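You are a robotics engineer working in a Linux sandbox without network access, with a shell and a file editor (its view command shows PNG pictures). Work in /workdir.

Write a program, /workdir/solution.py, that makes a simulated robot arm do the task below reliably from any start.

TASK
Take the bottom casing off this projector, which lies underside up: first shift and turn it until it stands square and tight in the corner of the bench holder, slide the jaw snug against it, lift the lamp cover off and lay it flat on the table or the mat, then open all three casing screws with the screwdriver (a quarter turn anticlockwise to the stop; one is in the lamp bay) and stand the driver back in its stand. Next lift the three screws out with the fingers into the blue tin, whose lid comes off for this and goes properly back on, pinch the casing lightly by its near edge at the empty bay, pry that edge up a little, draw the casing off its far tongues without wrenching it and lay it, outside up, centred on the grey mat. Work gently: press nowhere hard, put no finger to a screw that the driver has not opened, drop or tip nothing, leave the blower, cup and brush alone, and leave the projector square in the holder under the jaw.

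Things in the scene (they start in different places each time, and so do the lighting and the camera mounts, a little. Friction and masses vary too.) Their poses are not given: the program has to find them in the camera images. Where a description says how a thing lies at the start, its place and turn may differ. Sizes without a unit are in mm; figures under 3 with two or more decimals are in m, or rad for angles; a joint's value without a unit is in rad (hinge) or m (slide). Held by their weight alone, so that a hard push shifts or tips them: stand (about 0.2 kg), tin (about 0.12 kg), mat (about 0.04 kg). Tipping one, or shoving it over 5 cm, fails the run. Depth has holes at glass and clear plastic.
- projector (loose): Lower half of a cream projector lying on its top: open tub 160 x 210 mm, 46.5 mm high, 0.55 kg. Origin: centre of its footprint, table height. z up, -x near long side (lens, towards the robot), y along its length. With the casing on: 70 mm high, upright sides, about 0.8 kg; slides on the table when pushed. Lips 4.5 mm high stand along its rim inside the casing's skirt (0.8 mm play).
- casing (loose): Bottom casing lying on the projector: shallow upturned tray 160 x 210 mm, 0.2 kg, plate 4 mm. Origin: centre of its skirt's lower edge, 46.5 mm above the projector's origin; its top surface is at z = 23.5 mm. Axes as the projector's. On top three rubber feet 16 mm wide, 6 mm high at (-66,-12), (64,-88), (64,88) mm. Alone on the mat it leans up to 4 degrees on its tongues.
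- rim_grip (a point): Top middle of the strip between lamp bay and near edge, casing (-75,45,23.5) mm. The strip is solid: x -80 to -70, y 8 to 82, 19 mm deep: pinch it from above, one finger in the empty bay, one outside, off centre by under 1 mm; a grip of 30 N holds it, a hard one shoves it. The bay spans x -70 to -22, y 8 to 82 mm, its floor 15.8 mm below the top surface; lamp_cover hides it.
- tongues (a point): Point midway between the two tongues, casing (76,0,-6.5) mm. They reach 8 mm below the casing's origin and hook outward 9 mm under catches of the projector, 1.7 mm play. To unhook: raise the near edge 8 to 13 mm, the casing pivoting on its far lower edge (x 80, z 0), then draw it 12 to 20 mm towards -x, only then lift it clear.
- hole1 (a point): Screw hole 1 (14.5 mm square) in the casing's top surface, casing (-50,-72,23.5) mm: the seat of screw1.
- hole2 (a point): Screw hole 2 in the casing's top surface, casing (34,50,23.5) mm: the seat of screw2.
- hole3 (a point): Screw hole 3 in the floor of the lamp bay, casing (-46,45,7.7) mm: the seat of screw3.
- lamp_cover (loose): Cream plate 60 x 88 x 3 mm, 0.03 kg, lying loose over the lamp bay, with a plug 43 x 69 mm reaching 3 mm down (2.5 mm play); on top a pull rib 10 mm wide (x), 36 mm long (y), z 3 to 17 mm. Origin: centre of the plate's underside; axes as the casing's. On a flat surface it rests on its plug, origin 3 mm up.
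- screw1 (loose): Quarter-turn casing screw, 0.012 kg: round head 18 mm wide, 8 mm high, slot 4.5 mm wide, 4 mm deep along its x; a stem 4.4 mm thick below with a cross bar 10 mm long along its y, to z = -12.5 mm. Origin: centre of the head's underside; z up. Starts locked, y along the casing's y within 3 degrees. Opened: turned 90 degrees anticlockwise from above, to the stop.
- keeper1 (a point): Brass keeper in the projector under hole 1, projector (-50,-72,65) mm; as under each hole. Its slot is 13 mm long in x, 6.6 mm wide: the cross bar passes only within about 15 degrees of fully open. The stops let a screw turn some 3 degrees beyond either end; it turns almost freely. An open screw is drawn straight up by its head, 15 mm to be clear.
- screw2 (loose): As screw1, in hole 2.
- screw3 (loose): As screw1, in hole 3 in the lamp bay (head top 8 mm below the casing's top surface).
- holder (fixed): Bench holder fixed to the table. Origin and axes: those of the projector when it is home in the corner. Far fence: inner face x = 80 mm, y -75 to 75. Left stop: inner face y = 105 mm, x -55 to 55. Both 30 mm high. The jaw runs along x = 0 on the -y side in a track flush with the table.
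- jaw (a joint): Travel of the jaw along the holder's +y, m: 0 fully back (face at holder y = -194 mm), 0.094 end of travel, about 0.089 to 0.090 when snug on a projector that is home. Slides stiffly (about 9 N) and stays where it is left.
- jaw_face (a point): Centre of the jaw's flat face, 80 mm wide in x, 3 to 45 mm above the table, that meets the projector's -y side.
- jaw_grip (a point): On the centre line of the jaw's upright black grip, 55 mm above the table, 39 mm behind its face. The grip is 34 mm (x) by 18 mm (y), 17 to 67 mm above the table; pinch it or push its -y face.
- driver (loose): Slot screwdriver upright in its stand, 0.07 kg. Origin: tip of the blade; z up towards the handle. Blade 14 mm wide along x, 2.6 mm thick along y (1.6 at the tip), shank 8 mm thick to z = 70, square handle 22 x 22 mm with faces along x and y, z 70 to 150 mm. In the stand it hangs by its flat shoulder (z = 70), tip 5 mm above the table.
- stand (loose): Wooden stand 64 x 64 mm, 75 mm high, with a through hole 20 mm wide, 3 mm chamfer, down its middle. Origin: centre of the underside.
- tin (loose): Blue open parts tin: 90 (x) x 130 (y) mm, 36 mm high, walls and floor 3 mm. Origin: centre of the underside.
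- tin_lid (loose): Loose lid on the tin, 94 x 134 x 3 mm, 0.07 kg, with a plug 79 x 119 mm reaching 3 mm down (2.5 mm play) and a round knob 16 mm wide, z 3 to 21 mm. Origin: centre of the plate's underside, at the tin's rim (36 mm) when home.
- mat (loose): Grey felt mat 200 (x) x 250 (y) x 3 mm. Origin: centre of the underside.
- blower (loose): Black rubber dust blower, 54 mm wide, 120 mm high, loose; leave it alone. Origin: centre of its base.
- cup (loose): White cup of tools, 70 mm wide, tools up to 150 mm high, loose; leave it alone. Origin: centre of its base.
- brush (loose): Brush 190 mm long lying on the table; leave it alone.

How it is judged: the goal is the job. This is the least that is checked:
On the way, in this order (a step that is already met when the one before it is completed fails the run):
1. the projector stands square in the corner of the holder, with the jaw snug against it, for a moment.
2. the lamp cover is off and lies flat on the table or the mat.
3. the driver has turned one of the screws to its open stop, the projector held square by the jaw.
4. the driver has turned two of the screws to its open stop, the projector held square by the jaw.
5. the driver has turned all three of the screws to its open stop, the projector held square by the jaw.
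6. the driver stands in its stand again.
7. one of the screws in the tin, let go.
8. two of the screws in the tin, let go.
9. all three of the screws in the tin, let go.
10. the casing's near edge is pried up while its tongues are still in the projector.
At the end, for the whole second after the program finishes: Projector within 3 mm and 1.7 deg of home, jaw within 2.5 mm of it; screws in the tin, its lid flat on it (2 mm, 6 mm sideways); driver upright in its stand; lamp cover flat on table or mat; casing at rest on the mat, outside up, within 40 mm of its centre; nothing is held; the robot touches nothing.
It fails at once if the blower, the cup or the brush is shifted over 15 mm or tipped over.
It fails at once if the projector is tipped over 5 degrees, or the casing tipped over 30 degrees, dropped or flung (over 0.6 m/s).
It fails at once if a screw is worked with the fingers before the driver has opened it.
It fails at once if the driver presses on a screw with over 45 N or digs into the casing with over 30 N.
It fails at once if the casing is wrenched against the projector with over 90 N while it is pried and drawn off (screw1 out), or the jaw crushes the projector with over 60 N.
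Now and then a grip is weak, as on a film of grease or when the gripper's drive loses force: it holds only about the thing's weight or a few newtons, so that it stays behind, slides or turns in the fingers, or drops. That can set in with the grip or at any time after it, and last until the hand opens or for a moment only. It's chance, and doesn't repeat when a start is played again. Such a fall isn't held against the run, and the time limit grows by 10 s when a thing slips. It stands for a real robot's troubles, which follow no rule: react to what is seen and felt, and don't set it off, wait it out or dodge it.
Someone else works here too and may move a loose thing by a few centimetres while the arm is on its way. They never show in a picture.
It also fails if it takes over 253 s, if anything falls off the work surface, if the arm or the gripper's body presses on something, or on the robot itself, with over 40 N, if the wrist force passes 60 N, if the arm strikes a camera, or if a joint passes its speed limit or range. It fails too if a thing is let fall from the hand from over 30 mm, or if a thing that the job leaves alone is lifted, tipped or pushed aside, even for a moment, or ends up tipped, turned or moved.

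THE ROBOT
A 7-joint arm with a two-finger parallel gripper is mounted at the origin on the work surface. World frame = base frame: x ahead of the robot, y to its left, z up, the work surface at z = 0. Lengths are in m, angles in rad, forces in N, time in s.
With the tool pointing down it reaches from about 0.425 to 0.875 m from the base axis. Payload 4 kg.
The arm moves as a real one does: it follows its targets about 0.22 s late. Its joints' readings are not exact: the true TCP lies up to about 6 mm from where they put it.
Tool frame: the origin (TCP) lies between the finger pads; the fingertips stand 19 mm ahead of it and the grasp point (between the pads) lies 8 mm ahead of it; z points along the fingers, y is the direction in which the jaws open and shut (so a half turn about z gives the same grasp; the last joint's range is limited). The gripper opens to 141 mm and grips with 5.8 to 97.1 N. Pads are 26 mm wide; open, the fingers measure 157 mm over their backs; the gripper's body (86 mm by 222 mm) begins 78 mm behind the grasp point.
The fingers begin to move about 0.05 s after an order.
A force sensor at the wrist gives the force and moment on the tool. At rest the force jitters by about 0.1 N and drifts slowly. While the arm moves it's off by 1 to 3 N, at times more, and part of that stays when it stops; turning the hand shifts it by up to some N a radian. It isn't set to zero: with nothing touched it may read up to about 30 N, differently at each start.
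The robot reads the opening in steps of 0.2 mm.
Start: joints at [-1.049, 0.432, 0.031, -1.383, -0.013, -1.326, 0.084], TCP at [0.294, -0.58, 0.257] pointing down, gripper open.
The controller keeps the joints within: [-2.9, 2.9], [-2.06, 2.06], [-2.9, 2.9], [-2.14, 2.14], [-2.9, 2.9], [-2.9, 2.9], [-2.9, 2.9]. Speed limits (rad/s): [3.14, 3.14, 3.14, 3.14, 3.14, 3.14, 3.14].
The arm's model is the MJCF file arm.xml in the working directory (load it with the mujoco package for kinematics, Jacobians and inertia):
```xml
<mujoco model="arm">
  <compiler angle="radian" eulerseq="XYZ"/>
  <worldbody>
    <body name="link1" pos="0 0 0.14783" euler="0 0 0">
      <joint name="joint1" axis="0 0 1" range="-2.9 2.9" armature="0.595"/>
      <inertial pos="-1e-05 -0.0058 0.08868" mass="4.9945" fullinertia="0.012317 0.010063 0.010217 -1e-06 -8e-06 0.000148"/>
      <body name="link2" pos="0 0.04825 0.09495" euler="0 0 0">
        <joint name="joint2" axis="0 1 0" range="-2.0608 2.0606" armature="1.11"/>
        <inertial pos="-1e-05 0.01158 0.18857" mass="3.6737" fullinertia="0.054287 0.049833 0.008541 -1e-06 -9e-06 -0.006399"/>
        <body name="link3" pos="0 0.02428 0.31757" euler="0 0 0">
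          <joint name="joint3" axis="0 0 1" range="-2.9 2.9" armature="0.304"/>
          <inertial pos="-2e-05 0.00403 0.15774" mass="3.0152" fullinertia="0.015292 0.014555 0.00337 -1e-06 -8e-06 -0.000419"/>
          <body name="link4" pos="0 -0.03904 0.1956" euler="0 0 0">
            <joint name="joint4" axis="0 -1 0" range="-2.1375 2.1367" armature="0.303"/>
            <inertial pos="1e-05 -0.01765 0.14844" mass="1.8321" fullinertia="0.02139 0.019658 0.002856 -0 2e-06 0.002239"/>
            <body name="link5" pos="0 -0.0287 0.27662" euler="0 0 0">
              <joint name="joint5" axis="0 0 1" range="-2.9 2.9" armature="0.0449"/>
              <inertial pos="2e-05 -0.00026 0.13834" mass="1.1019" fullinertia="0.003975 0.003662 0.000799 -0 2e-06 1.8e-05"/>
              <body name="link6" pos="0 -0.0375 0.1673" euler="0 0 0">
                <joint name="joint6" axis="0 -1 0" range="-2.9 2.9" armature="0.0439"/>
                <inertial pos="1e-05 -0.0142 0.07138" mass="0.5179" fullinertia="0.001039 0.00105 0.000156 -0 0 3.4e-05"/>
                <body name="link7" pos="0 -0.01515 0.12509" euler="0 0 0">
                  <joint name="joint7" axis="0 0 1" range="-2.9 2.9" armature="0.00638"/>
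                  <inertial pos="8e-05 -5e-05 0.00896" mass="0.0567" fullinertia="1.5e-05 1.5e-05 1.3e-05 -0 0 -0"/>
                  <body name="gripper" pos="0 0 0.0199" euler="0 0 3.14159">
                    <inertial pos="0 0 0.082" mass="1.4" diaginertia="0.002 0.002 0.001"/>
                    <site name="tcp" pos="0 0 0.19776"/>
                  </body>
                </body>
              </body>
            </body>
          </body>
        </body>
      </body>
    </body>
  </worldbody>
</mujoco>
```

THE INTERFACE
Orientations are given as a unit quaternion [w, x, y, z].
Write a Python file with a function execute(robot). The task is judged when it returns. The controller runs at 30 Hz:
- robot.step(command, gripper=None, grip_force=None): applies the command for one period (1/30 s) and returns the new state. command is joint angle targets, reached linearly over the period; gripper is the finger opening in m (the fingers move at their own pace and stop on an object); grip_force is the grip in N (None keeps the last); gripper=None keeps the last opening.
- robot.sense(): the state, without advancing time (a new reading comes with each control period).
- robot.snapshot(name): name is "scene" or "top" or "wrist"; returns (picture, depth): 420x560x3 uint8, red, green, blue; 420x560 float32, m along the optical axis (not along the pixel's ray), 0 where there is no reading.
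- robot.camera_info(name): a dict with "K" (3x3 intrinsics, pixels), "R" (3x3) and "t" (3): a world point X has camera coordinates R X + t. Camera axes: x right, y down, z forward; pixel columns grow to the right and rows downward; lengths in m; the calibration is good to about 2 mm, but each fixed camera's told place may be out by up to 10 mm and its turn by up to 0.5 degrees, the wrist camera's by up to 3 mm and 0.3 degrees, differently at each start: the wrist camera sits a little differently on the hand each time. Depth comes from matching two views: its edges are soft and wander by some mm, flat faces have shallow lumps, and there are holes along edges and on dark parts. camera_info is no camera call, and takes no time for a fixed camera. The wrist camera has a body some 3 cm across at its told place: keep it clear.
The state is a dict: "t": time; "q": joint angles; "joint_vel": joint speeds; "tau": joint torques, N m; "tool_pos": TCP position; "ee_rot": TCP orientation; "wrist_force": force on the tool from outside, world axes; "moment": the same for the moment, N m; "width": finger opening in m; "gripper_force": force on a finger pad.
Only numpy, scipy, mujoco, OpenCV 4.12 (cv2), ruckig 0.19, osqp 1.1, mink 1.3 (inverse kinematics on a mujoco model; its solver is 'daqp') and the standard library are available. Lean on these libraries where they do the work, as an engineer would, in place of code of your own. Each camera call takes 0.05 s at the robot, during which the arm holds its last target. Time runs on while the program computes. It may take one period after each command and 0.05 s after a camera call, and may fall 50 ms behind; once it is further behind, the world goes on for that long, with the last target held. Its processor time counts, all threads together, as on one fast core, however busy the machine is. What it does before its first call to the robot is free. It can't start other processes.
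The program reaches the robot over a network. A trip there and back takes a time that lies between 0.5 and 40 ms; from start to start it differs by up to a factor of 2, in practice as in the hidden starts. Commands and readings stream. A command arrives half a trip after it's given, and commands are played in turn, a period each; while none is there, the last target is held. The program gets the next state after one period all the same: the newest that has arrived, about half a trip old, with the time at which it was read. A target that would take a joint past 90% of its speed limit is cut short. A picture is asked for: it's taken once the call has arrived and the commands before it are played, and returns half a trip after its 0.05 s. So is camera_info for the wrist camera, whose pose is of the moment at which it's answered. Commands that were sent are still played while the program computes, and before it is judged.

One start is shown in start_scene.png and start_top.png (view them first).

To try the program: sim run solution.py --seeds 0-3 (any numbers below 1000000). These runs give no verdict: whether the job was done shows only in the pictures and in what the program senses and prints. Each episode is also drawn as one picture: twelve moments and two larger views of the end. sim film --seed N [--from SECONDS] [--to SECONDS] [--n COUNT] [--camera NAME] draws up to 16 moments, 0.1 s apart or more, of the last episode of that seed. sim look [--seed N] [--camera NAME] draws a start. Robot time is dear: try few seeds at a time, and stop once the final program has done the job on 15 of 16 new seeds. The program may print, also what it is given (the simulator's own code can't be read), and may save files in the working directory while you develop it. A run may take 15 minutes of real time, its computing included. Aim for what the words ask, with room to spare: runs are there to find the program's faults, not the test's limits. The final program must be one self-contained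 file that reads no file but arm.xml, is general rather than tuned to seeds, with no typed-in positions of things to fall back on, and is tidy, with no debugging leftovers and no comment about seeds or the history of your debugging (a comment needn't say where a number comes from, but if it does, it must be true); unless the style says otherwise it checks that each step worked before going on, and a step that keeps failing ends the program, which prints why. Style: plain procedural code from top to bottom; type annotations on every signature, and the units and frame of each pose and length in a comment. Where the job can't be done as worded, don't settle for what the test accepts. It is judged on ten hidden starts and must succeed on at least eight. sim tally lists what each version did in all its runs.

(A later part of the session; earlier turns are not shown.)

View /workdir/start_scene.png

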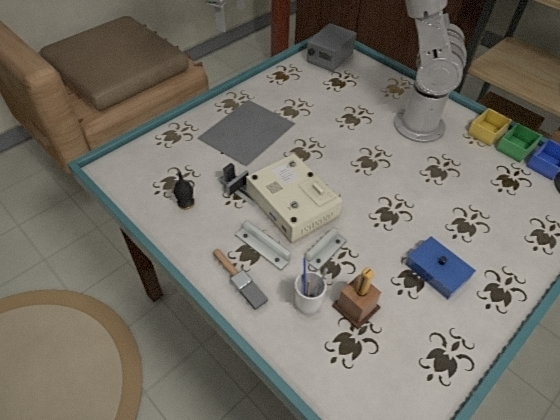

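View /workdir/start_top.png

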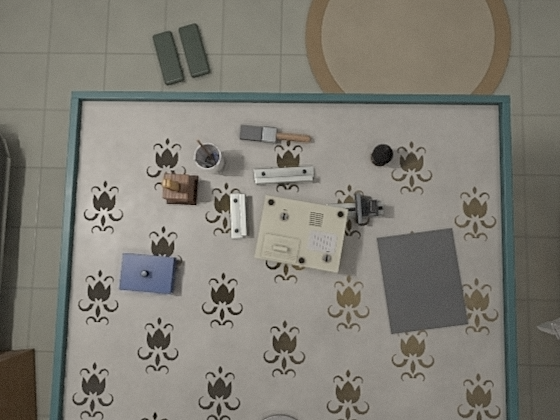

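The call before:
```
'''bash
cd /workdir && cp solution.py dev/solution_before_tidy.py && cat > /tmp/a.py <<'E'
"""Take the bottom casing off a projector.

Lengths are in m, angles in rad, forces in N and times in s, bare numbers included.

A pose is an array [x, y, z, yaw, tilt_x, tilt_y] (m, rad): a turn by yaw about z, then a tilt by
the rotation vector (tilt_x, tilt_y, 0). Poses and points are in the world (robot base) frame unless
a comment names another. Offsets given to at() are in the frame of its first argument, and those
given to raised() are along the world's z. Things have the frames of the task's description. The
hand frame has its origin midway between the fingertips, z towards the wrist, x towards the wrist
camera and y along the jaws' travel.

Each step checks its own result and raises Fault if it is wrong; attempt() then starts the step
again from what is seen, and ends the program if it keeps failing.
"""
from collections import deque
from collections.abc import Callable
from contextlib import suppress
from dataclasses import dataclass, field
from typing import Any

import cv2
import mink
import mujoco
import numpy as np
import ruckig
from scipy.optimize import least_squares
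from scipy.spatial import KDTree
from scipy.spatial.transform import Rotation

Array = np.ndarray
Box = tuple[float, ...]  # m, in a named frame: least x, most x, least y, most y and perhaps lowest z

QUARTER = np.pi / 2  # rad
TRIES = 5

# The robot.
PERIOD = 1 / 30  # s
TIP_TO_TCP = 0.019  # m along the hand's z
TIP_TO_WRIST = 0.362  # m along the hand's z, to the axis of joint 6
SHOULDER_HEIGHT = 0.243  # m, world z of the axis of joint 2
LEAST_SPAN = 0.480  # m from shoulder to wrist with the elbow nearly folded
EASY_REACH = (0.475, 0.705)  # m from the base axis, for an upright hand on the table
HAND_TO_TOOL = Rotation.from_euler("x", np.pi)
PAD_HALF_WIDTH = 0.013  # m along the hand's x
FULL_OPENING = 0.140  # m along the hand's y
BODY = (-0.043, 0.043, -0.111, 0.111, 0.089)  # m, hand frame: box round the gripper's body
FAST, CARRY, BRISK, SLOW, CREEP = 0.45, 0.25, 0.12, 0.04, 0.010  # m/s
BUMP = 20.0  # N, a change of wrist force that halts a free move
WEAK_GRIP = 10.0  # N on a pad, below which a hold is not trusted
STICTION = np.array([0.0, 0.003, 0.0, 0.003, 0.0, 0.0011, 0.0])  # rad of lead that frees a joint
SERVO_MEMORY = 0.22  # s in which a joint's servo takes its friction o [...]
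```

    """Note the mat, the closed tin and the driver's stand where a top view shows them."""
    with suppress(Fault):
        note(bench, "mat", find_mat(view) - bench.top_error, MAT_SIZE)
    with suppress(Fault):
        lid = find_face(view, blue(view) & (view.height > 0.025), LID_SIZE[:2], 0.02, "tin")
        note(bench, "tin", lid - bench.top_error, TIN_SIZE)
    for handle in blobs(orange(view) & (abs(view.height - 0.145) < 0.025), least=15)[:1]:
        top = pose_of(*np.median(view.points[handle], axis=0)) - bench.top_error
        note(bench, "stand", top, STAND_SIZE)
        note(bench, "handle", top, HANDLE_SIZE)


def survey(arm: Arm) -> Bench:
    """Find everything roughly with the top camera; the pose noted for the projector is its casing's."""
    view = look_down(arm)
    height = np.where(within(view, np.zeros(2), 0.25), np.nan, view.height)  # m, without the robot's base
    top = find_face(view, abs(height - 0.075) < 0.02, PROJECTOR_SIZE[:2], 0.025, "projector")
    bench = Bench(view.points[::4, ::4][abs(height[::4, ::4]) < 0.004][:, :2], top)
    note(bench, "projector", raised(top, -CASING_TOP), PROJECTOR_SIZE)
    note_loose_things(view, bench)
    for name in ("mat", "tin", "stand"):
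        require(name in bench.poses, f"the {name} is not to be seen")
    rest = view.points[(height > 0.010) & (height < 0.2)][::2]
    known = np.vstack([bench.solids[name] for name in ("projector", "tin", "stand")])
    rest = rest[KDTree(known[:, :2]).query(rest[:, :2])[0] > 0.015]
    rest[rest[:, 2] > 0.085, 2] = 0.150  # m; thin tips of tall things escape the depth picture
    bench.solids["rest"] = rest
    return bench


def find_foot(view: View, near: Array) -> Array:
    """Centre (m; world) of the casing's foot that is expected at a pose (m, rad; world)."""
    feet = [point for point in find_feet(view) if apart(point, near) < 0.015]
    require(len(feet) == 1, "the casing is not where it was")
    return feet[0]


def calibrate(arm: Arm, bench: Bench) -> None:
    """Find how the wrist camera really sits on the hand.

    A point that seems to move when the hand turns half round shows the camera's sideways error,
    at two distances also its squint. The feet's spacing gives the focal length, a touch the height.
    """
    low, high = 0.035, 0.14  # m, of the fingertips above the casing's top
    set_fingers(arm, FULL_OPENING)
    travel(arm, bench, at(bench.poses["projector"], z=0.20, turn=-QUARTER))
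    casing = upright(find_casing(look(arm), bench.poses["projector"][3]))
    if apart(casing, bench.landmark) < 0.016:  # m; more than that, and it has been moved
        bench.top_error[:2] = (bench.landmark - casing)[:2]
    note(bench, "projector", casing, PROJECTOR_SIZE)
    foot = at(casing, *FEET[2], CASING_TOP)
    set_fingers(arm, 0.07)
    views = []
    for rise, turn in ((high, -QUARTER), (low, -QUARTER), (low, QUARTER)):
        go(arm, at(foot, z=rise, turn=turn))
        views.append(look(arm))
    seen_z = find_foot(views[2], foot)[2] - FOOT_RISE  # m, world z of the casing's top
    go(arm, at_height(arm.target, seen_z + 0.006), BRISK)
    settle(arm, 0.001)
    require(press(arm, 2.5, (raised(arm.target, -0.014), CREEP)), "the fingers did not find the casing's top")
    too_high = seen_z - measured(arm)[2]
    go(arm, at(foot, z=high, turn=QUARTER))
    views.append(look(arm))
    seen = np.array([local(view.hand, find_foot(view, foot)) for view in views])  # m, hand frame
    far_error, near_error = (seen[0] + seen[3]) / 2, (seen[1] + seen[2]) / 2
    require(max(np.hypot(*far_error[:2]), np.hypot(*near_error[:2])) < 0.008, "the casing is not where it was")
    slope = (far_error - near_error) / (far_error - near_error)[2]
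    squint = Rotation.from_rotvec([slope[1], -slope[0], 0.0])
    arm.eye = squint.apply(arm.eye - near_error) + [0.0, 0.0, near_error[2] - too_high]
    arm.gaze = squint.as_matrix() @ arm.gaze
    set_fingers(arm, FULL_OPENING)
    go(arm, at(casing, z=0.21))
    model, feet = match_feet(look(arm), casing[3])
    zoom = np.linalg.norm(feet[:, :2].std(axis=0)) / np.linalg.norm(model.std(axis=0))
    arm.lens = arm.lens @ np.diag([zoom, zoom, 1.0])


# ---------------------------------------------------------------- the projector, jaw and cover

def shove(arm: Arm, bench: Bench, start: Array, end: Array, force: float) -> bool:
    """Push along the hand's x from start until a force (N) stops it; True if at end (both m, rad; world)."""
    clear = 0.10  # m, world z at which the fingertips pass over the projector
    travel(arm, bench, leaning(at_height(start, clear)))
    settle(arm, 0.004)
    go(arm, leaning(start), BRISK, 8.0)
    settle(arm, 0.003)
    stopped = press(arm, force, (leaning(at(end, x=-0.002)), 0.055), (leaning(at(end, x=0.030)), 0.016))
    miss = local(end, measured(arm)[:3])[0]
    go(arm, at(arm.target, x=-0.008), BRISK, 40.0)
    go(arm, leaning(at_height(arm.target, clear)), FAST, 40.0)
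    return stopped and abs(miss) < 0.004


def seat_projector(arm: Arm, bench: Bench) -> None:
    """Push the projector against the fence, then along it against the stop, until it is seen home."""
    run_up = PAD_HALF_WIDTH + 0.008  # m from the projector's side to the hand's origin before a push
    set_fingers(arm, FULL_OPENING)
    travel(arm, bench, at(bench.poses["projector"], 0.04, 0.04, 0.23))
    view = look(arm)
    holder, lookout = find_holder(view), arm.target
    bench.poses["holder"] = holder
    for _ in range(4):
        casing = upright(find_casing(view, holder[3]))
        note(bench, "projector", casing, PROJECTOR_SIZE)
        x, y, _ = local(holder, casing[:3])  # m, holder frame, as are the pushes below
        skew = casing[3] - holder[3]
        to_fence, to_stop = x < -0.0013 or abs(skew) > 0.012, y < -0.0013
        if not to_fence and not to_stop:
            return
        if to_fence:
            side = x - HALF_WIDTH / np.cos(skew) - 0.080 * abs(np.tan(skew))
            shove(arm, bench, at(holder, side - run_up, y, 0.035),
                  at(holder, -HALF_WIDTH - PAD_HALF_WIDTH, y, 0.035), 12.0)
            note(bench, "projector", at(holder, y=y, z=CASING_Z), PROJECTOR_SIZE)
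        if to_stop:
            side = y - HALF_LENGTH - 0.06 * abs(skew)
            set_fingers(arm, 0.104)  # m, one finger on each side of the jaw
            shove(arm, bench, at(holder, -0.001, side - run_up, 0.039, QUARTER),
                  at(holder, 0.0, -HALF_LENGTH - PAD_HALF_WIDTH, 0.039, QUARTER), 12.0)
        set_fingers(arm, FULL_OPENING)
        go(arm, lookout)
        view = look(arm)
    raise Fault("the projector will not go into the corner")


def close_jaw(arm: Arm, bench: Bench) -> None:
    """Push the jaw by the back of its grip until it meets the projector."""
    holder = bench.poses["holder"]
    behind, z = JAW_BACK + PAD_HALF_WIDTH, 0.048  # m, holder frame: the hand's origin from the jaw's face
    start = at(holder, 0.0, JAW_OPEN - behind - 0.008, z, QUARTER)
    snug = at(holder, 0.0, -HALF_LENGTH - behind, z, QUARTER)
    set_fingers(arm, 0.004)
    require(shove(arm, bench, start, snug, 20.0), "the jaw did not come to a stop at the projector")


def sight_cover(arm: Arm, bench: Bench) -> Array:
    """Pose (m, rad; world) of the middle of the lamp cover's top face."""
    bench.poses.setdefault("cover", at(bench.poses["projector"], *COVER_TOP))
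    set_fingers(arm, 0.07)
    bench.poses["cover"] = sight(arm, bench, last_known(arm, bench, "cover"),
                                 lambda guess: at(upright(guess), z=0.055, turn=QUARTER), find_cover)
    return bench.poses["cover"]


def remove_cover(arm: Arm, bench: Bench) -> None:
    """Lift the lamp cover by its rib and lay it on bare table."""
    grip_z, lying_z = 0.002, 0.006  # m: fingertips above its top face; that face above the table
    if not arm.holding:
        grasp = at(sight_cover(arm, bench), z=grip_z, turn=QUARTER)
        note_loose_things(look_down(arm), bench)
        reach_for(arm, grasp, COVER_OPENING, 0.02)
        pinch(arm, (0.007, 0.013), 25.0)
        go(arm, raised(arm.target, 0.018), BRISK)
        check_hold(arm, grasp, COVER_OPENING)
    spot = raised(free_spot(bench, arm.target, 0.054), lying_z)
    travel(arm, bench, raised(spot, grip_z + 0.020), COVER_CARGO)
    bench.poses["cover"] = at(spot, turn=-QUARTER)
    set_down(arm, raised(spot, grip_z))
    let_go(arm, COVER_OPENING, 0.03)
    cover = sight_cover(arm, bench)
    note(bench, "cover", cover, COVER_SIZE)
    require(np.linalg.norm(cover[4:]) < 0.025 and cover[2] < 0.015, "the lamp cover does not lie flat")


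# ----------------------------------------------------------------------------------- the driver

def sight_driver(arm: Arm, bench: Bench) -> Array:
    """Pose (m, rad; world) of the top of the driver in its stand, which is noted as an obstacle."""
    set_fingers(arm, 0.06)
    top = sight(arm, bench, bench.poses["stand"], lambda guess: at_height(upright(guess), 0.19),
                lambda view, _: find_driver(view))
    note(bench, "stand", top, STAND_SIZE)
    note(bench, "handle", top, HANDLE_SIZE)
    return top


def driver_box(grip: Array) -> Box:
    """The box round the driver held at a pose (both m; hand frame)."""
    return (min(grip[0], 0.0) - HANDLE_HALF_WIDTH, max(grip[0], 0.0) + HANDLE_HALF_WIDTH,
            -HANDLE_HALF_WIDTH, HANDLE_HALF_WIDTH, grip[2] - 0.004)


def driver_is_secure(arm: Arm) -> bool:
    """Whether the driver is held firmly and sits in the hand as it was taken up."""
    x, _, z, _, _, lean = arm.grip  # m, rad; hand frame
    return firm(arm) and abs(x) < 0.0035 and abs(z + DRIVER_GRIP) < 0.004 and abs(lean) < 0.025


def lower_into_stand(arm: Arm, stand: Array) -> None:
    """Feel for the hole in the stand's top (m, rad; world) with the driver's tip, lower it in and let go."""
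    offsets = 0.005 * np.array([(0, 0), (1, 0), (-1, 0), (0, 1), (0, -1), (1, 1), (-1, -1), (1, -1), (-1, 1)])
    home = hand_for(raised(stand, -DRIVER_SHOULDER), arm.grip)
    if arm.target[2] > home[2] + DRIVER_SHOULDER:
        for x, y in offsets:  # m, stand frame
            home = hand_for(at(stand, x, y, -DRIVER_SHOULDER), arm.grip)
            go(arm, raised(home, DRIVER_SHOULDER + 0.008))
            settle(arm, 0.001)
            if not press(arm, 3.0, (raised(home, DRIVER_SHOULDER - 0.012), 0.025)):
                break
            go(arm, raised(home, DRIVER_SHOULDER + 0.008), BRISK)
        else:
            raise Fault("the blade does not find the stand's hole")
    set_down(arm, home)
    let_go(arm, DRIVER_OPENING, 0.09)


def pick_up_driver(arm: Arm, bench: Bench, stand: Array) -> None:
    """Find the fallen driver near its stand (m, rad; world) or elsewhere, and pinch its handle from above."""
    handle = search(arm, bench, [bench.poses["driver"], stand, bench.poses["projector"]],
                    lambda view: find_fallen_driver(view, stand))
    handle = sight(arm, bench, handle, lambda guess: pose_of(*guess[:2], guess[2] + 0.12),
                   lambda view, _: find_fallen_driver(view, stand))
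    bench.poses["driver"] = handle
    yaw = bearing(handle) + np.clip(nearest_turn(handle[3] - bearing(handle), 0.0), -2.75, 2.75)
    slope = np.arcsin(rotation(handle).as_matrix()[2, 0])
    grasp = pose_of(*handle[:2], handle[2] - 0.008, yaw)
    set_fingers(arm, 0.04)
    travel(arm, bench, raised(grasp, 0.03))
    set_fingers(arm, 0.04, wait=True)
    settle(arm, 0.001)
    press(arm, 4.0, (grasp, 0.03))
    pinch(arm, (0.019, 0.028), 45.0)
    tip_z = handle[2] - measured(arm)[2] - DRIVER_HANDLE * np.sin(slope)  # m, hand frame
    arm.grip = np.array([-DRIVER_HANDLE * np.cos(slope), 0.0, tip_z, 0.0, 0.0, QUARTER - slope])
    go(arm, raised(arm.target, 0.03), BRISK)


def lay_driver_flat(arm: Arm, bench: Bench) -> None:
    """Lay the driver that is held across the fingers on bare table."""
    spot = free_spot(bench, arm.target, DRIVER_HANDLE)
    spot[3] = bearing(spot) + QUARTER
    tip = at(spot, -DRIVER_HANDLE, 0.0, HANDLE_HALF_WIDTH)
    lying = hand_for(swung(tip, tip, QUARTER), arm.grip)
    travel(arm, bench, raised(lying, 0.03), (-DRIVER_HANDLE, 0.04, -HANDLE_HALF_WIDTH, HANDLE_HALF_WIDTH, -0.03))
    set_down(arm, lying)
    bench.poses["driver"] = spot
    let_go(arm, 0.04, 0.05)


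def gather_driver(arm: Arm, bench: Bench) -> None:
    """Take the fallen driver up from above, turn the hand level and put it into its stand."""
    turning_z = 0.27  # m, world z at which the hand is turned
    level_arm = (-0.42, 0.0, -0.115, 0.115)  # m, stand frame: box round the level hand and wrist

    def room(yaw: float) -> float:
        points = np.vstack([points for name, points in bench.solids.items() if name != "stand"])
        wrist = at(pose_of(*stand[:3], yaw), x=-TIP_TO_WRIST)
        clear = gaps(points[points[:, 2] > 0.06], pose_of(*stand[:3], yaw), level_arm)
        return clear.min(initial=0.04) - 0.2 * abs(np.linalg.norm(wrist[:2]) - 0.74)

    set_fingers(arm, FULL_OPENING)
    stand = sight(arm, bench, bench.poses["stand"], lambda guess: pose_of(*guess[:2], 0.17),
                  lambda view, _: find_stand(view))
    note(bench, "stand", stand, STAND_SIZE)
    bench.solids.pop("handle", None)
    pick_up_driver(arm, bench, stand)
    if arm.grip[5] > QUARTER + 0.1:  # blade up: standing it upright would take the wrist down to the table
        lay_driver_flat(arm, bench)
        pick_up_driver(arm, bench, stand)
    stand = pose_of(*stand[:3], max(bearing(stand) + np.radians(np.arange(-120, 121, 10)), key=room))
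    above = at_height(hand_for(stand, arm.grip), turning_z)
    go(arm, at_height(arm.target, turning_z))
    go(arm, upright(above))
    go(arm, above)
    lower_into_stand(arm, stand)
    go(arm, at_height(arm.target, turning_z))
    go(arm, at_height(stand, turning_z))
    bench.poses["stand"] = pose_of(*stand[:3])


def driver_in_stand(arm: Arm, bench: Bench) -> Array:
    """Pose (m, rad; world) of the top of the driver in its stand, where it is first put if it has fallen."""
    bench.poses.setdefault("driver", bench.poses["stand"])
    last_known(arm, bench, "driver")
    with suppress(Fault):
        return sight_driver(arm, bench)
    gather_driver(arm, bench)
    return sight_driver(arm, bench)


def take_driver(arm: Arm, bench: Bench) -> None:
    """Draw the driver out of its stand, its blade along the hand's x."""
    top = driver_in_stand(arm, bench)
    grasp = raised(top, DRIVER_GRIP - DRIVER_TOP)
    reach_for(arm, grasp, DRIVER_OPENING, DRIVER_TOP - DRIVER_GRIP + 0.008)
    pinch(arm, (0.019, 0.025), 45.0)
    try:
        go(arm, raised(arm.target, DRIVER_SHOULDER + 0.016), 0.2, 10.0)
        arm.grip = find_driver_grip(look(arm))
    except Fault:
        put_back(arm, grasp, DRIVER_OPENING)
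        raise
    if not driver_is_secure(arm):
        lower_into_stand(arm, raised(top, DRIVER_SHOULDER - DRIVER_TOP))
        raise Fault("the driver is loose in the fingers")
    del bench.solids["handle"]


def check_driver(arm: Arm, view: View, rest: Array) -> None:
    """If the driver is loose, stand it on its tip at a resting pose (m, rad; world) and grip it afresh."""
    arm.grip = find_driver_grip(view)
    if driver_is_secure(arm):
        return
    tip = at(view.hand, *arm.grip[:3])
    if tip[2] < rest[2] + 0.005:
        rest = pose_of(*tip[:3], rest[3])
    go(arm, raised(hand_for(rest, arm.grip), 0.002), BRISK)
    press(arm, 2.0, (raised(arm.target, -0.006), CREEP))
    set_fingers(arm, 0.030, wait=True)  # m, close enough to keep the handle upright
    go(arm, raised(rest, DRIVER_GRIP), BRISK)
    pinch(arm, (0.019, 0.025), 45.0)
    go(arm, raised(arm.target, 0.02), BRISK)
    raise Fault("the driver was loose in the fingers")


def short_of_open(screw: Array, seat: Array) -> float:
    """How far (rad) a screw is from a quarter turn on its seat (both poses m, rad; world)."""
    return nearest_turn(seat[3] + QUARTER - screw[3], 0.0, np.pi)


def turn_screw(arm: Arm, screw: Array, seat: Array) -> None:
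    """Put the blade into the slot of a screw's top over its seat (m, rad; world) and turn it to the stop."""
    grip = upright(arm.grip)
    slot = pose_of(*screw[:2], screw[2] - SLOT_DEPTH, nearest_turn(screw[3], seat[3] + 0.7, np.pi))
    for sideways in (0.0, 0.0012, -0.0012):  # m, across the slot
        home = hand_for(at(slot, y=sideways), grip)
        go(arm, raised(home, SLOT_DEPTH + 0.003), BRISK)
        settle(arm, 0.0004)
        press(arm, 2.0, (raised(home, -0.004), CREEP))
        if measured(arm)[2] < home[2] + SLOT_DEPTH / 2:
            break
        go(arm, raised(home, SLOT_DEPTH + 0.003), BRISK)
    else:
        raise Fault("the blade does not find the slot")
    tip = at(raised(arm.target, 0.0004), *grip[:3])
    # The blade has some 15 degrees of play in the slot, so the screw meets its stop at about 108.
    turned = hand_for(pose_of(*tip[:3], seat[3] + np.radians(114)), grip)
    rest = load(arm)
    move(arm, turned, 0.27, lambda: rest[5] - load(arm)[5] > 0.25)
    settle(arm, 0.002)
    go(arm, at(arm.target, turn=-0.2))
    go(arm, raised(arm.target, 0.006), SLOW)
    go(arm, raised(arm.target, 0.010))
    check_driver(arm, look(arm), pose_of(*tip[:3], arm.target[3]))


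def open_screws(arm: Arm, bench: Bench, shut: list[int]) -> None:
    """Turn the shut screws with the driver, striking each off the list once it is seen open."""
    if arm.holding:
        arm.grip = find_driver_grip(look(arm))
    else:
        take_driver(arm, bench)
    seats = [at(bench.poses["projector"], *seat) for seat in SEATS]
    for _ in range(2 * len(shut) + 1):
        index = shut[0]
        beside = at(seats[index], x=-0.016)
        travel(arm, bench, hand_for(raised(beside, HEAD_HEIGHT + 0.014), arm.grip), driver_box(arm.grip))
        view = look(arm)
        check_driver(arm, view, beside)
        screws = {}
        for other in list(shut):
            with suppress(Fault):
                screws[other] = find_screw(view, seats[other])
                if abs(short_of_open(screws[other], seats[other])) < 0.14:
                    shut.remove(other)
        if not shut:
            return
        require(index in screws, "a screw is not to be seen")
        if index in shut:
            turn_screw(arm, screws[index], seats[index])
            shut.append(shut.pop(0))
    raise Fault("a screw will not open")


def return_driver(arm: Arm, bench: Bench) -> None:
    """Stand the driver back in its stand."""
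    if arm.holding:
        arm.grip, yaw = find_driver_grip(look(arm)), bench.poses["stand"][3]
        stand = sight(arm, bench, bench.poses["stand"],
                      lambda guess: hand_for(at(pose_of(*guess[:2], 0.092, yaw), x=-0.045), arm.grip),
                      lambda view, _: find_stand(view), driver_box(arm.grip))
        stand[3] = yaw
        note(bench, "stand", stand, STAND_SIZE)
        arm.grip = find_driver_grip(look(arm))
        travel(arm, bench, hand_for(raised(stand, 0.016), arm.grip), driver_box(arm.grip))
        lower_into_stand(arm, stand)
    driver_in_stand(arm, bench)


# ------------------------------------------------------------------------ the tin and the screws

def sight_lid(arm: Arm, bench: Bench) -> Array:
    """Pose (m, rad; world) of the middle of the lid's top face."""
    bench.poses.setdefault("lid", bench.poses["tin"])
    set_fingers(arm, 0.11)
    bench.poses["lid"] = sight(arm, bench, last_known(arm, bench, "lid"),
                               lambda guess: raised(upright(guess), 0.09), find_lid)
    return bench.poses["lid"]


def take_lid(arm: Arm, bench: Bench, lid: Array) -> None:
    """Lift the lid, whose top face is at a pose (m, rad; world), by its knob and bring it level."""
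    grip_z = 0.003  # m, of the fingertips above that face
    grasp = roomiest(bench, at(lid, z=grip_z))
    reach_for(arm, grasp, LID_OPENING, 0.022)
    pinch(arm, (0.013, 0.019), 35.0)
    arm.grip = pose_of(0.0, 0.0, -grip_z, lid[3] - grasp[3])
    go(arm, raised(arm.target, 0.008), SLOW)
    go(arm, raised(upright(arm.target), 0.012 + LID_SIZE[1] / 2 * np.linalg.norm(lid[4:])))
    check_hold(arm, grasp, LID_OPENING)
    bench.solids.pop("lid", None)


def remove_lid(arm: Arm, bench: Bench) -> None:
    """Take the lid off the tin and lay it on bare table."""
    if not arm.holding:
        lid = sight_lid(arm, bench)
        if lid[2] > 0.03 and np.linalg.norm(lid[4:]) < 0.02 and apart(lid, bench.poses["tin"]) < 0.07:
            note(bench, "tin", lid, OPEN_TIN_SIZE)
        take_lid(arm, bench, lid)
    spot = free_spot(bench, arm.target, 0.082)
    lying = at(spot, z=2 * LID_PLATE, turn=arm.grip[3])  # on its plug, which is as thick as its plate
    travel(arm, bench, raised(hand_for(lying, arm.grip), 0.020), LID_CARGO)
    set_down(arm, hand_for(lying, arm.grip))
    note(bench, "lid", lying, LID_SIZE)
    require(measured(arm)[2] < 0.018, "the lid did not reach the table")
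    let_go(arm, 0.036, 0.03)


def draw_screw(arm: Arm, screw: Array, seat: Array) -> None:
    """Draw an opened screw out by its head, easing it along its keeper (its top and seat: m, rad; world)."""
    short = short_of_open(screw, seat)
    grasp = pose_of(*screw[:2], screw[2] - HEAD_HEIGHT + 0.001, seat[3] - short)
    go(arm, grasp, BRISK, 8.0)
    pinch(arm, (0.013, 0.020), 25.0)
    grasp = at(arm.target, turn=short)
    for along in (0.0, 0.0013, -0.0013, 0.0026, -0.0026):  # m, along the keeper's slot
        if along != 0.0 or abs(short) > 0.06:
            go(arm, at(grasp, x=along), SLOW)
            settle(arm)
        if not press(arm, 5.0, (at(grasp, x=along, z=0.017), 0.03)):
            check_hold(arm, at(grasp, x=along), SCREW_OPENING)
            return
    put_back(arm, grasp, SCREW_OPENING)
    raise Fault("the screw is caught in its keeper")


def gather_screw(arm: Arm, bench: Bench, index: int) -> None:
    """Look for a screw that has fallen, and take it up unless it has fallen into the tin."""
    casing, tin, fell = bench.poses["projector"], bench.poses["tin"], bench.poses["screw"]
    tin_walls = (-0.045, 0.045, -0.065, 0.065)  # m, tin frame
    fixtures = [at(casing, *foot) for foot in FEET] + [bench.poses["lid"]]
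    fixtures += [at(casing, *SEATS[other]) for other in SCREW_ORDER if other not in (index, *bench.stored)]

    def find_stray(view: View, near: Array) -> Array:
        with suppress(Fault):
            if count_screws(view, find_tin(view, tin)) > len(bench.stored):
                return tin
        strays = [screw for screw in find_loose_screws(view, bench)
                  if min(apart(screw, fixture) for fixture in fixtures) > 0.012
                  and gaps(screw[None, :3], tin, tin_walls)[0] > 0.0]
        require(len(strays) > 0, "the fallen screw is not to be seen")
        return min(strays, key=lambda screw: apart(screw, near))

    screw = search(arm, bench, [fell, tin, (tin + casing) / 2, casing], lambda view: find_stray(view, fell))
    if screw is not tin:
        set_fingers(arm, 0.06)
        screw = sight(arm, bench, screw, lambda guess: raised(upright(guess), 0.06), find_stray)
    if screw is tin:
        return
    bench.poses["screw"] = screw
    set_fingers(arm, 0.032, wait=True)
    go(arm, raised(screw, 0.03))
    settle(arm, 0.001)
    press(arm, 4.0, (raised(screw, 0.0015), 0.025))
    pinch(arm, (0.004, 0.026), 25.0)
    go(arm, raised(arm.target, 0.02), BRISK)


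def store_screw(arm: Arm, bench: Bench, index: int) -> None:
    """Bring one screw into the tin, from its seat or from wherever it has fallen."""
    standing_z = TIN_FLOOR - TIN_RIM + 0.0135  # m above the tin's rim, of the fingertips when the screw stands
    seat = at(bench.poses["projector"], *SEATS[index])
    bench.poses.setdefault("screw", seat)
    if not arm.holding and apart(last_known(arm, bench, "screw"), seat) < 0.015:
        set_fingers(arm, SCREW_OPENING)
        travel(arm, bench, raised(seat, 0.035))
        screw = None
        with suppress(Fault):
            screw = find_screw(look(arm), seat)
        if screw is not None:
            draw_screw(arm, screw, seat)
    if not arm.holding:
        gather_screw(arm, bench, index)
    if arm.holding:
        tin = sight(arm, bench, bench.poses["tin"], lambda guess: at(at_height(upright(guess), 0.10), x=-0.01),
                    find_tin, SCREW_CARGO)
        note(bench, "tin", tin, OPEN_TIN_SIZE)
        spot = roomiest(bench, at(tin, *TIN_PLACES[len(bench.stored)], standing_z))
        go(arm, raised(spot, 0.045))
        set_down(arm, spot)
        require(arm.holding, "the screw slipped out of the fingers")
        require(measured(arm)[2] < tin[2] - 0.005, "the screw did not get down into the tin")
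        let_go(arm, 0.027, 0.04)
    bench.stored.append(index)
    del bench.poses["screw"]


def replace_lid(arm: Arm, bench: Bench) -> None:
    """Put the lid back on the tin, its plug inside the rim."""
    if not arm.holding:
        take_lid(arm, bench, sight_lid(arm, bench))
    tin = sight(arm, bench, bench.poses["tin"],
                lambda guess: hand_for(at(at_height(upright(guess), 0.11), x=-0.075), arm.grip),
                find_tin, LID_CARGO)
    note(bench, "tin", tin, OPEN_TIN_SIZE)
    home = bench.poses["lid"] = raised(tin, LID_PLATE)
    go(arm, raised(hand_for(home, arm.grip), 0.02))
    settle(arm, 0.001)
    set_down(arm, hand_for(home, arm.grip))
    let_go(arm, LID_OPENING, 0.03)
    lid = sight_lid(arm, bench)
    require(apart(lid, home) < 0.005 and abs(lid[2] - home[2]) < 0.0013 and np.linalg.norm(lid[4:]) < 0.018,
            "the lid is not properly on")
    note(bench, "tin", tin, TIN_SIZE)


# ----------------------------------------------------------------------------------- the casing

def rim_hand(casing: Array) -> Array:
    """The hand pose that pinches the rim of the casing at a pose (both m, rad; world)."""
    return at(casing, *RIM_GRIP[:2], RIM_GRIP[2] - RIM_DEPTH, QUARTER)


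def sight_casing(arm: Arm, bench: Bench) -> Array:
    """Pose (m, rad; world) of the casing, taken as level if it nearly is."""
    bench.poses.setdefault("casing", bench.poses["projector"])
    set_fingers(arm, FULL_OPENING)
    if arm.lost_at is not None:
        bench.poses["casing"] = at(at(upright(arm.lost_at), turn=-QUARTER), -RIM_GRIP[0], -RIM_GRIP[1])
        arm.lost_at = None
    casing = sight(arm, bench, bench.poses["casing"], lambda guess: at(upright(guess), -0.01, 0.0, 0.20, QUARTER),
                   lambda view, guess: find_casing(view, guess[3]))
    bench.poses["casing"] = upright(casing) if np.linalg.norm(casing[4:]) < 0.015 else casing
    return bench.poses["casing"]


def pinch_rim(arm: Arm, casing: Array) -> Array:
    """Pinch the rim of the casing seen at a pose; returns its pose as the fingers find it (m, rad; world)."""
    set_fingers(arm, 0.06)
    go(arm, at(casing, RIM_GRIP[0], -0.02, RIM_GRIP[2] + 0.04, QUARTER))
    foot = at(casing, *FEET[0], CASING_TOP + FOOT_RISE)
    shift = pose_of(*find_foot(look(arm), foot) - foot[:3])
    require(np.linalg.norm(shift[:2]) < 0.005, "the casing is not where it was")
    reach_for(arm, rim_hand(casing + shift), RIM_OPENING, 0.026)
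    pinch(arm, (0.007, 0.013), 30.0)
    return casing + arm.target - rim_hand(casing)


def check_casing(arm: Arm) -> None:
    """See and feel that the casing has not sunk in the fingers."""
    sag = abs(find_casing_sag(look(arm)))
    require(firm(arm) and sag[0] < 0.003 and sag.max() < 0.012, "the casing is loose in the fingers")


def take_casing(arm: Arm, bench: Bench) -> None:
    """Lift the casing by its rim; if it is on the projector, first pry it up and draw it off its tongues."""
    home = bench.poses["projector"]
    casing = sight_casing(arm, bench)
    drawn = -local(home, casing[:3])[0]  # m towards the projector's -x
    casing = pinch_rim(arm, casing)
    try:
        if apart(casing, home) < DRAW - 0.001:
            far_edge = upright(at(casing, x=HALF_WIDTH))
            pried = swung(at(far_edge, x=-HALF_WIDTH), far_edge, PRY_ANGLE)
            go(arm, rim_hand(pried), 0.025, 25.0)
            check_casing(arm)
            unhooked = pried + at(far_edge, x=drawn - DRAW) - far_edge
            go(arm, rim_hand(unhooked), 0.02, 25.0)
            settle(arm, 0.001)
            casing = bench.poses["casing"] = unhooked
        go(arm, raised(arm.target, 0.024), SLOW, 15.0)
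        check_casing(arm)
    except Fault:
        put_back(arm, rim_hand(casing), RIM_OPENING)
        raise
    note(bench, "projector", home, (*PROJECTOR_SIZE[:2], 0.060))


def remove_casing(arm: Arm, bench: Bench) -> None:
    """Take the casing off the projector and lay it on the middle of the mat."""
    if not arm.holding:
        take_casing(arm, bench)
    with suppress(Fault):
        bench.poses["mat"] = find_mat(look_down(arm)) - bench.top_error
    mat = bench.poses["mat"]
    mat = pose_of(*mat[:3], nearest_turn(mat[3], bearing(mat), np.pi))
    lying = swung(raised(mat, 0.008), at(mat, x=HALF_WIDTH), -0.05)  # on its tongues and its near edge
    travel(arm, bench, raised(rim_hand(lying), 0.025), CASING_CARGO)
    set_down(arm, rim_hand(lying))
    bench.poses["casing"] = lying
    let_go(arm, RIM_OPENING, 0.04)
    set_fingers(arm, FULL_OPENING)
    go(arm, at(mat, 0.0, -0.01, 0.29, QUARTER))
    view = look(arm)
    casing = bench.poses["casing"] = find_casing(view, mat[3])
    with suppress(Fault):
        mat = bench.poses["mat"] = find_mat(view)
    require(apart(casing, mat) < 0.015 and casing[2] < mat[2] + 0.012, "the casing does not lie centred on the mat")


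# -------------------------------------------------------------------------------------- the job

def attempt(arm: Arm, bench: Bench, job: Callable[..., None], *details: Any) -> None:
    """Do one step of the job, starting it again from what is then seen whenever it goes wrong."""
    for _ in range(TRIES):
        try:
            job(arm, bench, *details)
            arm.lost_at = None
            return
        except Fault as fault:
            print(f"{arm.state['t']:.0f} s, {job.__name__}: {fault}")
        if not arm.holding:
            move(arm, raised(arm.target, 0.04), BRISK, lambda: False)
    raise Fault(f"{job.__name__} failed {TRIES} times")


def execute(robot: Any) -> None:
    """Do the whole job, and say how it ended."""
    arm = connect(robot)
    try:
        bench = survey(arm)
        attempt(arm, bench, calibrate)
        attempt(arm, bench, seat_projector)
        attempt(arm, bench, close_jaw)
        attempt(arm, bench, remove_cover)
        attempt(arm, bench, open_screws, list(SCREW_ORDER))
        attempt(arm, bench, return_driver)
        attempt(arm, bench, remove_lid)
        for index in SCREW_ORDER:
            attempt(arm, bench, store_screw, index)
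        attempt(arm, bench, replace_lid)
        attempt(arm, bench, remove_casing)
    except Fault as fault:
        print(f"Stopped: {fault}.")
    else:
        print("Done: the casing lies on the mat.")
E
cp /tmp/a.py solution.py; python -c "import solution"; awk 'length>116' solution.py; python -m pyflakes solution.py 2>&1 | head; cat dev/t_top.py; python dev/t_top.py | tail -30
```

```text
import sys,glob,pickle,time;sys.path.insert(0,'/workdir');import os;os.chdir('/workdir')
from solution import *
np.set_printoptions(precision=3,suppress=True,linewidth=170)
class R:
    def __init__(s,o): s.o=o
    def snapshot(s,n): return s.o[n][0]
    def camera_info(s,n): return s.o['top'][1]
    def sense(s): return s.o['s']
for f in sorted(glob.glob('data/top_*.pkl')):
    a=connect(R(pickle.load(open(f,'rb'))));t=time.time()
    try:
        b=survey(a);print(round(time.time()-t,2),*[v[:4] for v in b.poses.values()],len(b.solids['rest']),free_spot(b,at(b.poses['projector'],-0.02,0.07,0,1.57),0.054)[:2],free_spot(b,b.poses['tin'],0.082)[:2])
    except Fault as e: print(e)
0.07 [ 0.579 -0.065  0.047 -0.078] [ 0.482 -0.388  0.003 -1.288] [ 0.46   0.377  0.039 -0.178] [0.594 0.249 0.148 0.   ] [0.594 0.249 0.148 0.   ] 5971 [0.503 0.126] [0.295 0.408]
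0.07 [ 0.567 -0.043  0.046  0.141] [ 0.515 -0.372  0.003 -1.35 ] [0.426 0.303 0.039 0.095] [0.603 0.268 0.15  0.   ] [0.603 0.268 0.15  0.   ] 5684 [0.483 0.137] [0.269 0.401]
0.09 [ 0.582 -0.042  0.047  0.111] [ 0.43  -0.358  0.003 -1.252] [0.471 0.339 0.038 0.066] [0.646 0.277 0.151 0.   ] [0.646 0.277 0.151 0.   ] 5625 [0.485 0.133] [0.314 0.363]
0.08 [ 0.493 -0.015  0.046 -0.2  ] [ 0.479 -0.325  0.003 -1.285] [0.458 0.312 0.039 0.104] [0.649 0.252 0.148 0.   ] [0.649 0.252 0.148 0.   ] 5623 [0.586 0.374] [0.297 0.378]
0.08 [ 0.596 -0.038  0.047  0.117] [ 0.508 -0.365  0.003 -1.362] [0.432 0.326 0.039 0.217] [0.576 0.263 0.149 0.   ] [0.576 0.263 0.149 0.   ] 5484 [0.528 0.141] [0.267 0.414]
0.07 [ 0.563 -0.08   0.047 -0.306] [ 0.456 -0.35   0.003 -1.24 ] [0.42  0.314 0.039 0.01 ] [0.639 0.209 0.15  0.   ] [0.639 0.209 0.15  0.   ] 5744 [0.51  0.134] [0.577 0.375]
0.08 [ 0.564 -0.015  0.047  0.083] [ 0.485 -0.337  0.003 -1.193] [ 0.609  0.274  0.039 -0.022] [0.461 0.324 0.148 0.   ] [0.461 0.324 0.148 0.   ] 5773 [0.472 0.163] [0.365 0.461]
0.07 [ 0.546 -0.078  0.047  0.109] [ 0.414 -0.407  0.003 -1.286] [ 0.468  0.284  0.039 -0.23 ] [0.621 0.244 0.149 0.   ] [0.621 0.244 0.149 0.   ] 5793 [0.461 0.128] [0.33 0.37]
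0.07 [ 0.592 -0.015  0.046 -0.226] [ 0.484 -0.338  0.003 -1.247] [ 0.494  0.265  0.039 -0.02 ] [0.656 0.265 0.148 0.   ] [0.656 0.265 0.148 0.   ] 5606 [0.368 0.303] [0.339 0.334]
0.07 [ 0.54  -0.086  0.047 -0.179] [ 0.444 -0.42   0.003 -1.522] [ 0.45   0.296  0.039 -0.184] [0.602 0.179 0.147 0.   ] [0.602 0.179 0.147 0.   ] 5750 [0.59  0.308] [0.301 0.374]
0.07 [ 0.519 -0.025  0.047  0.159] [ 0.441 -0.356  0.003 -1.259] [ 0.656  0.269  0.039 -0.2  ] [0.496 0.289 0.148 0.   ] [0.496 0.289 0.148 0.   ] 5580 [0.389 0.377] [0.526 0.459]
0.07 [ 0.583  0.001  0.047 -0.101] [ 0.513 -0.334  0.003 -1.399] [0.495 0.278 0.039 0.19 ] [0.656 0.254 0.146 0.   ] [0.656 0.254 0.146 0.   ] 5704 [0.358 0.314] [0.449 0.447]
0.07 [0.518 0.005 0.047 0.154] [ 0.464 -0.339  0.003 -1.328] [0.45  0.309 0.038 0.129] [0.643 0.269 0.148 0.   ] [0.643 0.269 0.148 0.   ] 5709 [0.572 0.382] [0.284 0.381]
0.08 [0.516 0.032 0.047 0.19 ] [ 0.426 -0.307  0.003 -1.27 ] [0.416 0.295 0.039 0.079] [0.649 0.275 0.149 0.   ] [0.649 0.275 0.149 0.   ] 5624 [0.543 0.361] [0.262 0.397]
0.08 [0.521 0.007 0.047 0.048] [ 0.42  -0.408  0.003 -1.464] [0.63  0.306 0.039 0.24 ] [0.484 0.352 0.149 0.   ] [0.484 0.352 0.149 0.   ] 5861 [0.435 0.197] [0.337 0.38 ]
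0.08 [ 0.505 -0.047  0.047 -0.103] [ 0.435 -0.34   0.003 -1.234] [ 0.454  0.278  0.039 -0.207] [0.618 0.254 0.151 0.   ] [0.618 0.254 0.151 0.   ] 5659 [0.335 0.346] [0.314 0.366]
0.06 [ 0.525  0.004  0.047 -0.287] [ 0.477 -0.341  0.003 -1.269] [0.587 0.272 0.039 0.087] [0.421 0.266 0.15  0.   ] [0.421 0.266 0.15  0.   ] 5577 [0.487 0.403] [0.541 0.447]
0.08 [ 0.562 -0.006  0.047  0.113] [ 0.478 -0.324  0.003 -1.319] [0.639 0.297 0.039 0.021] [0.508 0.315 0.148 0.   ] [0.508 0.315 0.148 0.   ] 5841 [0.487 0.178] [0.361 0.31 ]
0.07 [ 0.57  -0.022  0.046 -0.082] [ 0.426 -0.408  0.003 -1.455] [ 0.666  0.261  0.039 -0.074] [0.504 0.328 0.147 0.   ] [0.504 0.328 0.147 0.   ] 5685 [0.5   0.171] [0.349 0.324]
0.07 [ 0.498  0.002  0.047 -0.177] [ 0.475 -0.4    0.003 -1.316] [ 0.691  0.212  0.039 -0.145] [0.481 0.325 0.15  0.   ] [0.481 0.325 0.15  0.   ] 5537 [0.431 0.205] [0.327 0.348]
0.07 [ 0.574 -0.043  0.046  0.109] [ 0.484 -0.392  0.003 -1.275] [ 0.46   0.262  0.038 -0.122] [0.589 0.234 0.152 0.   ] [0.589 0.234 0.152 0.   ] 5695 [0.577 0.377] [0.473 0.435]
0.06 [ 0.588 -0.091  0.046  0.171] [ 0.472 -0.403  0.003 -1.405] [0.612 0.255 0.039 0.106] [0.472 0.301 0.15  0.   ] [0.472 0.301 0.15  0.   ] 5753 [0.487 0.08 ] [0.384 0.457]
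0.06 [ 0.567 -0.024  0.047 -0.225] [ 0.43  -0.316  0.003 -1.303] [ 0.441  0.324  0.038 -0.205] [0.649 0.259 0.147 0.   ] [0.649 0.259 0.147 0.   ] 5853 [0.587 0.389] [0.29 0.38]
0.06 [ 0.597 -0.049  0.047  0.044] [ 0.442 -0.321  0.003 -1.353] [0.637 0.248 0.038 0.045] [0.439 0.351 0.148 0.   ] [0.439 0.351 0.148 0.   ] 5665 [0.513 0.133] [0.439 0.184]
```

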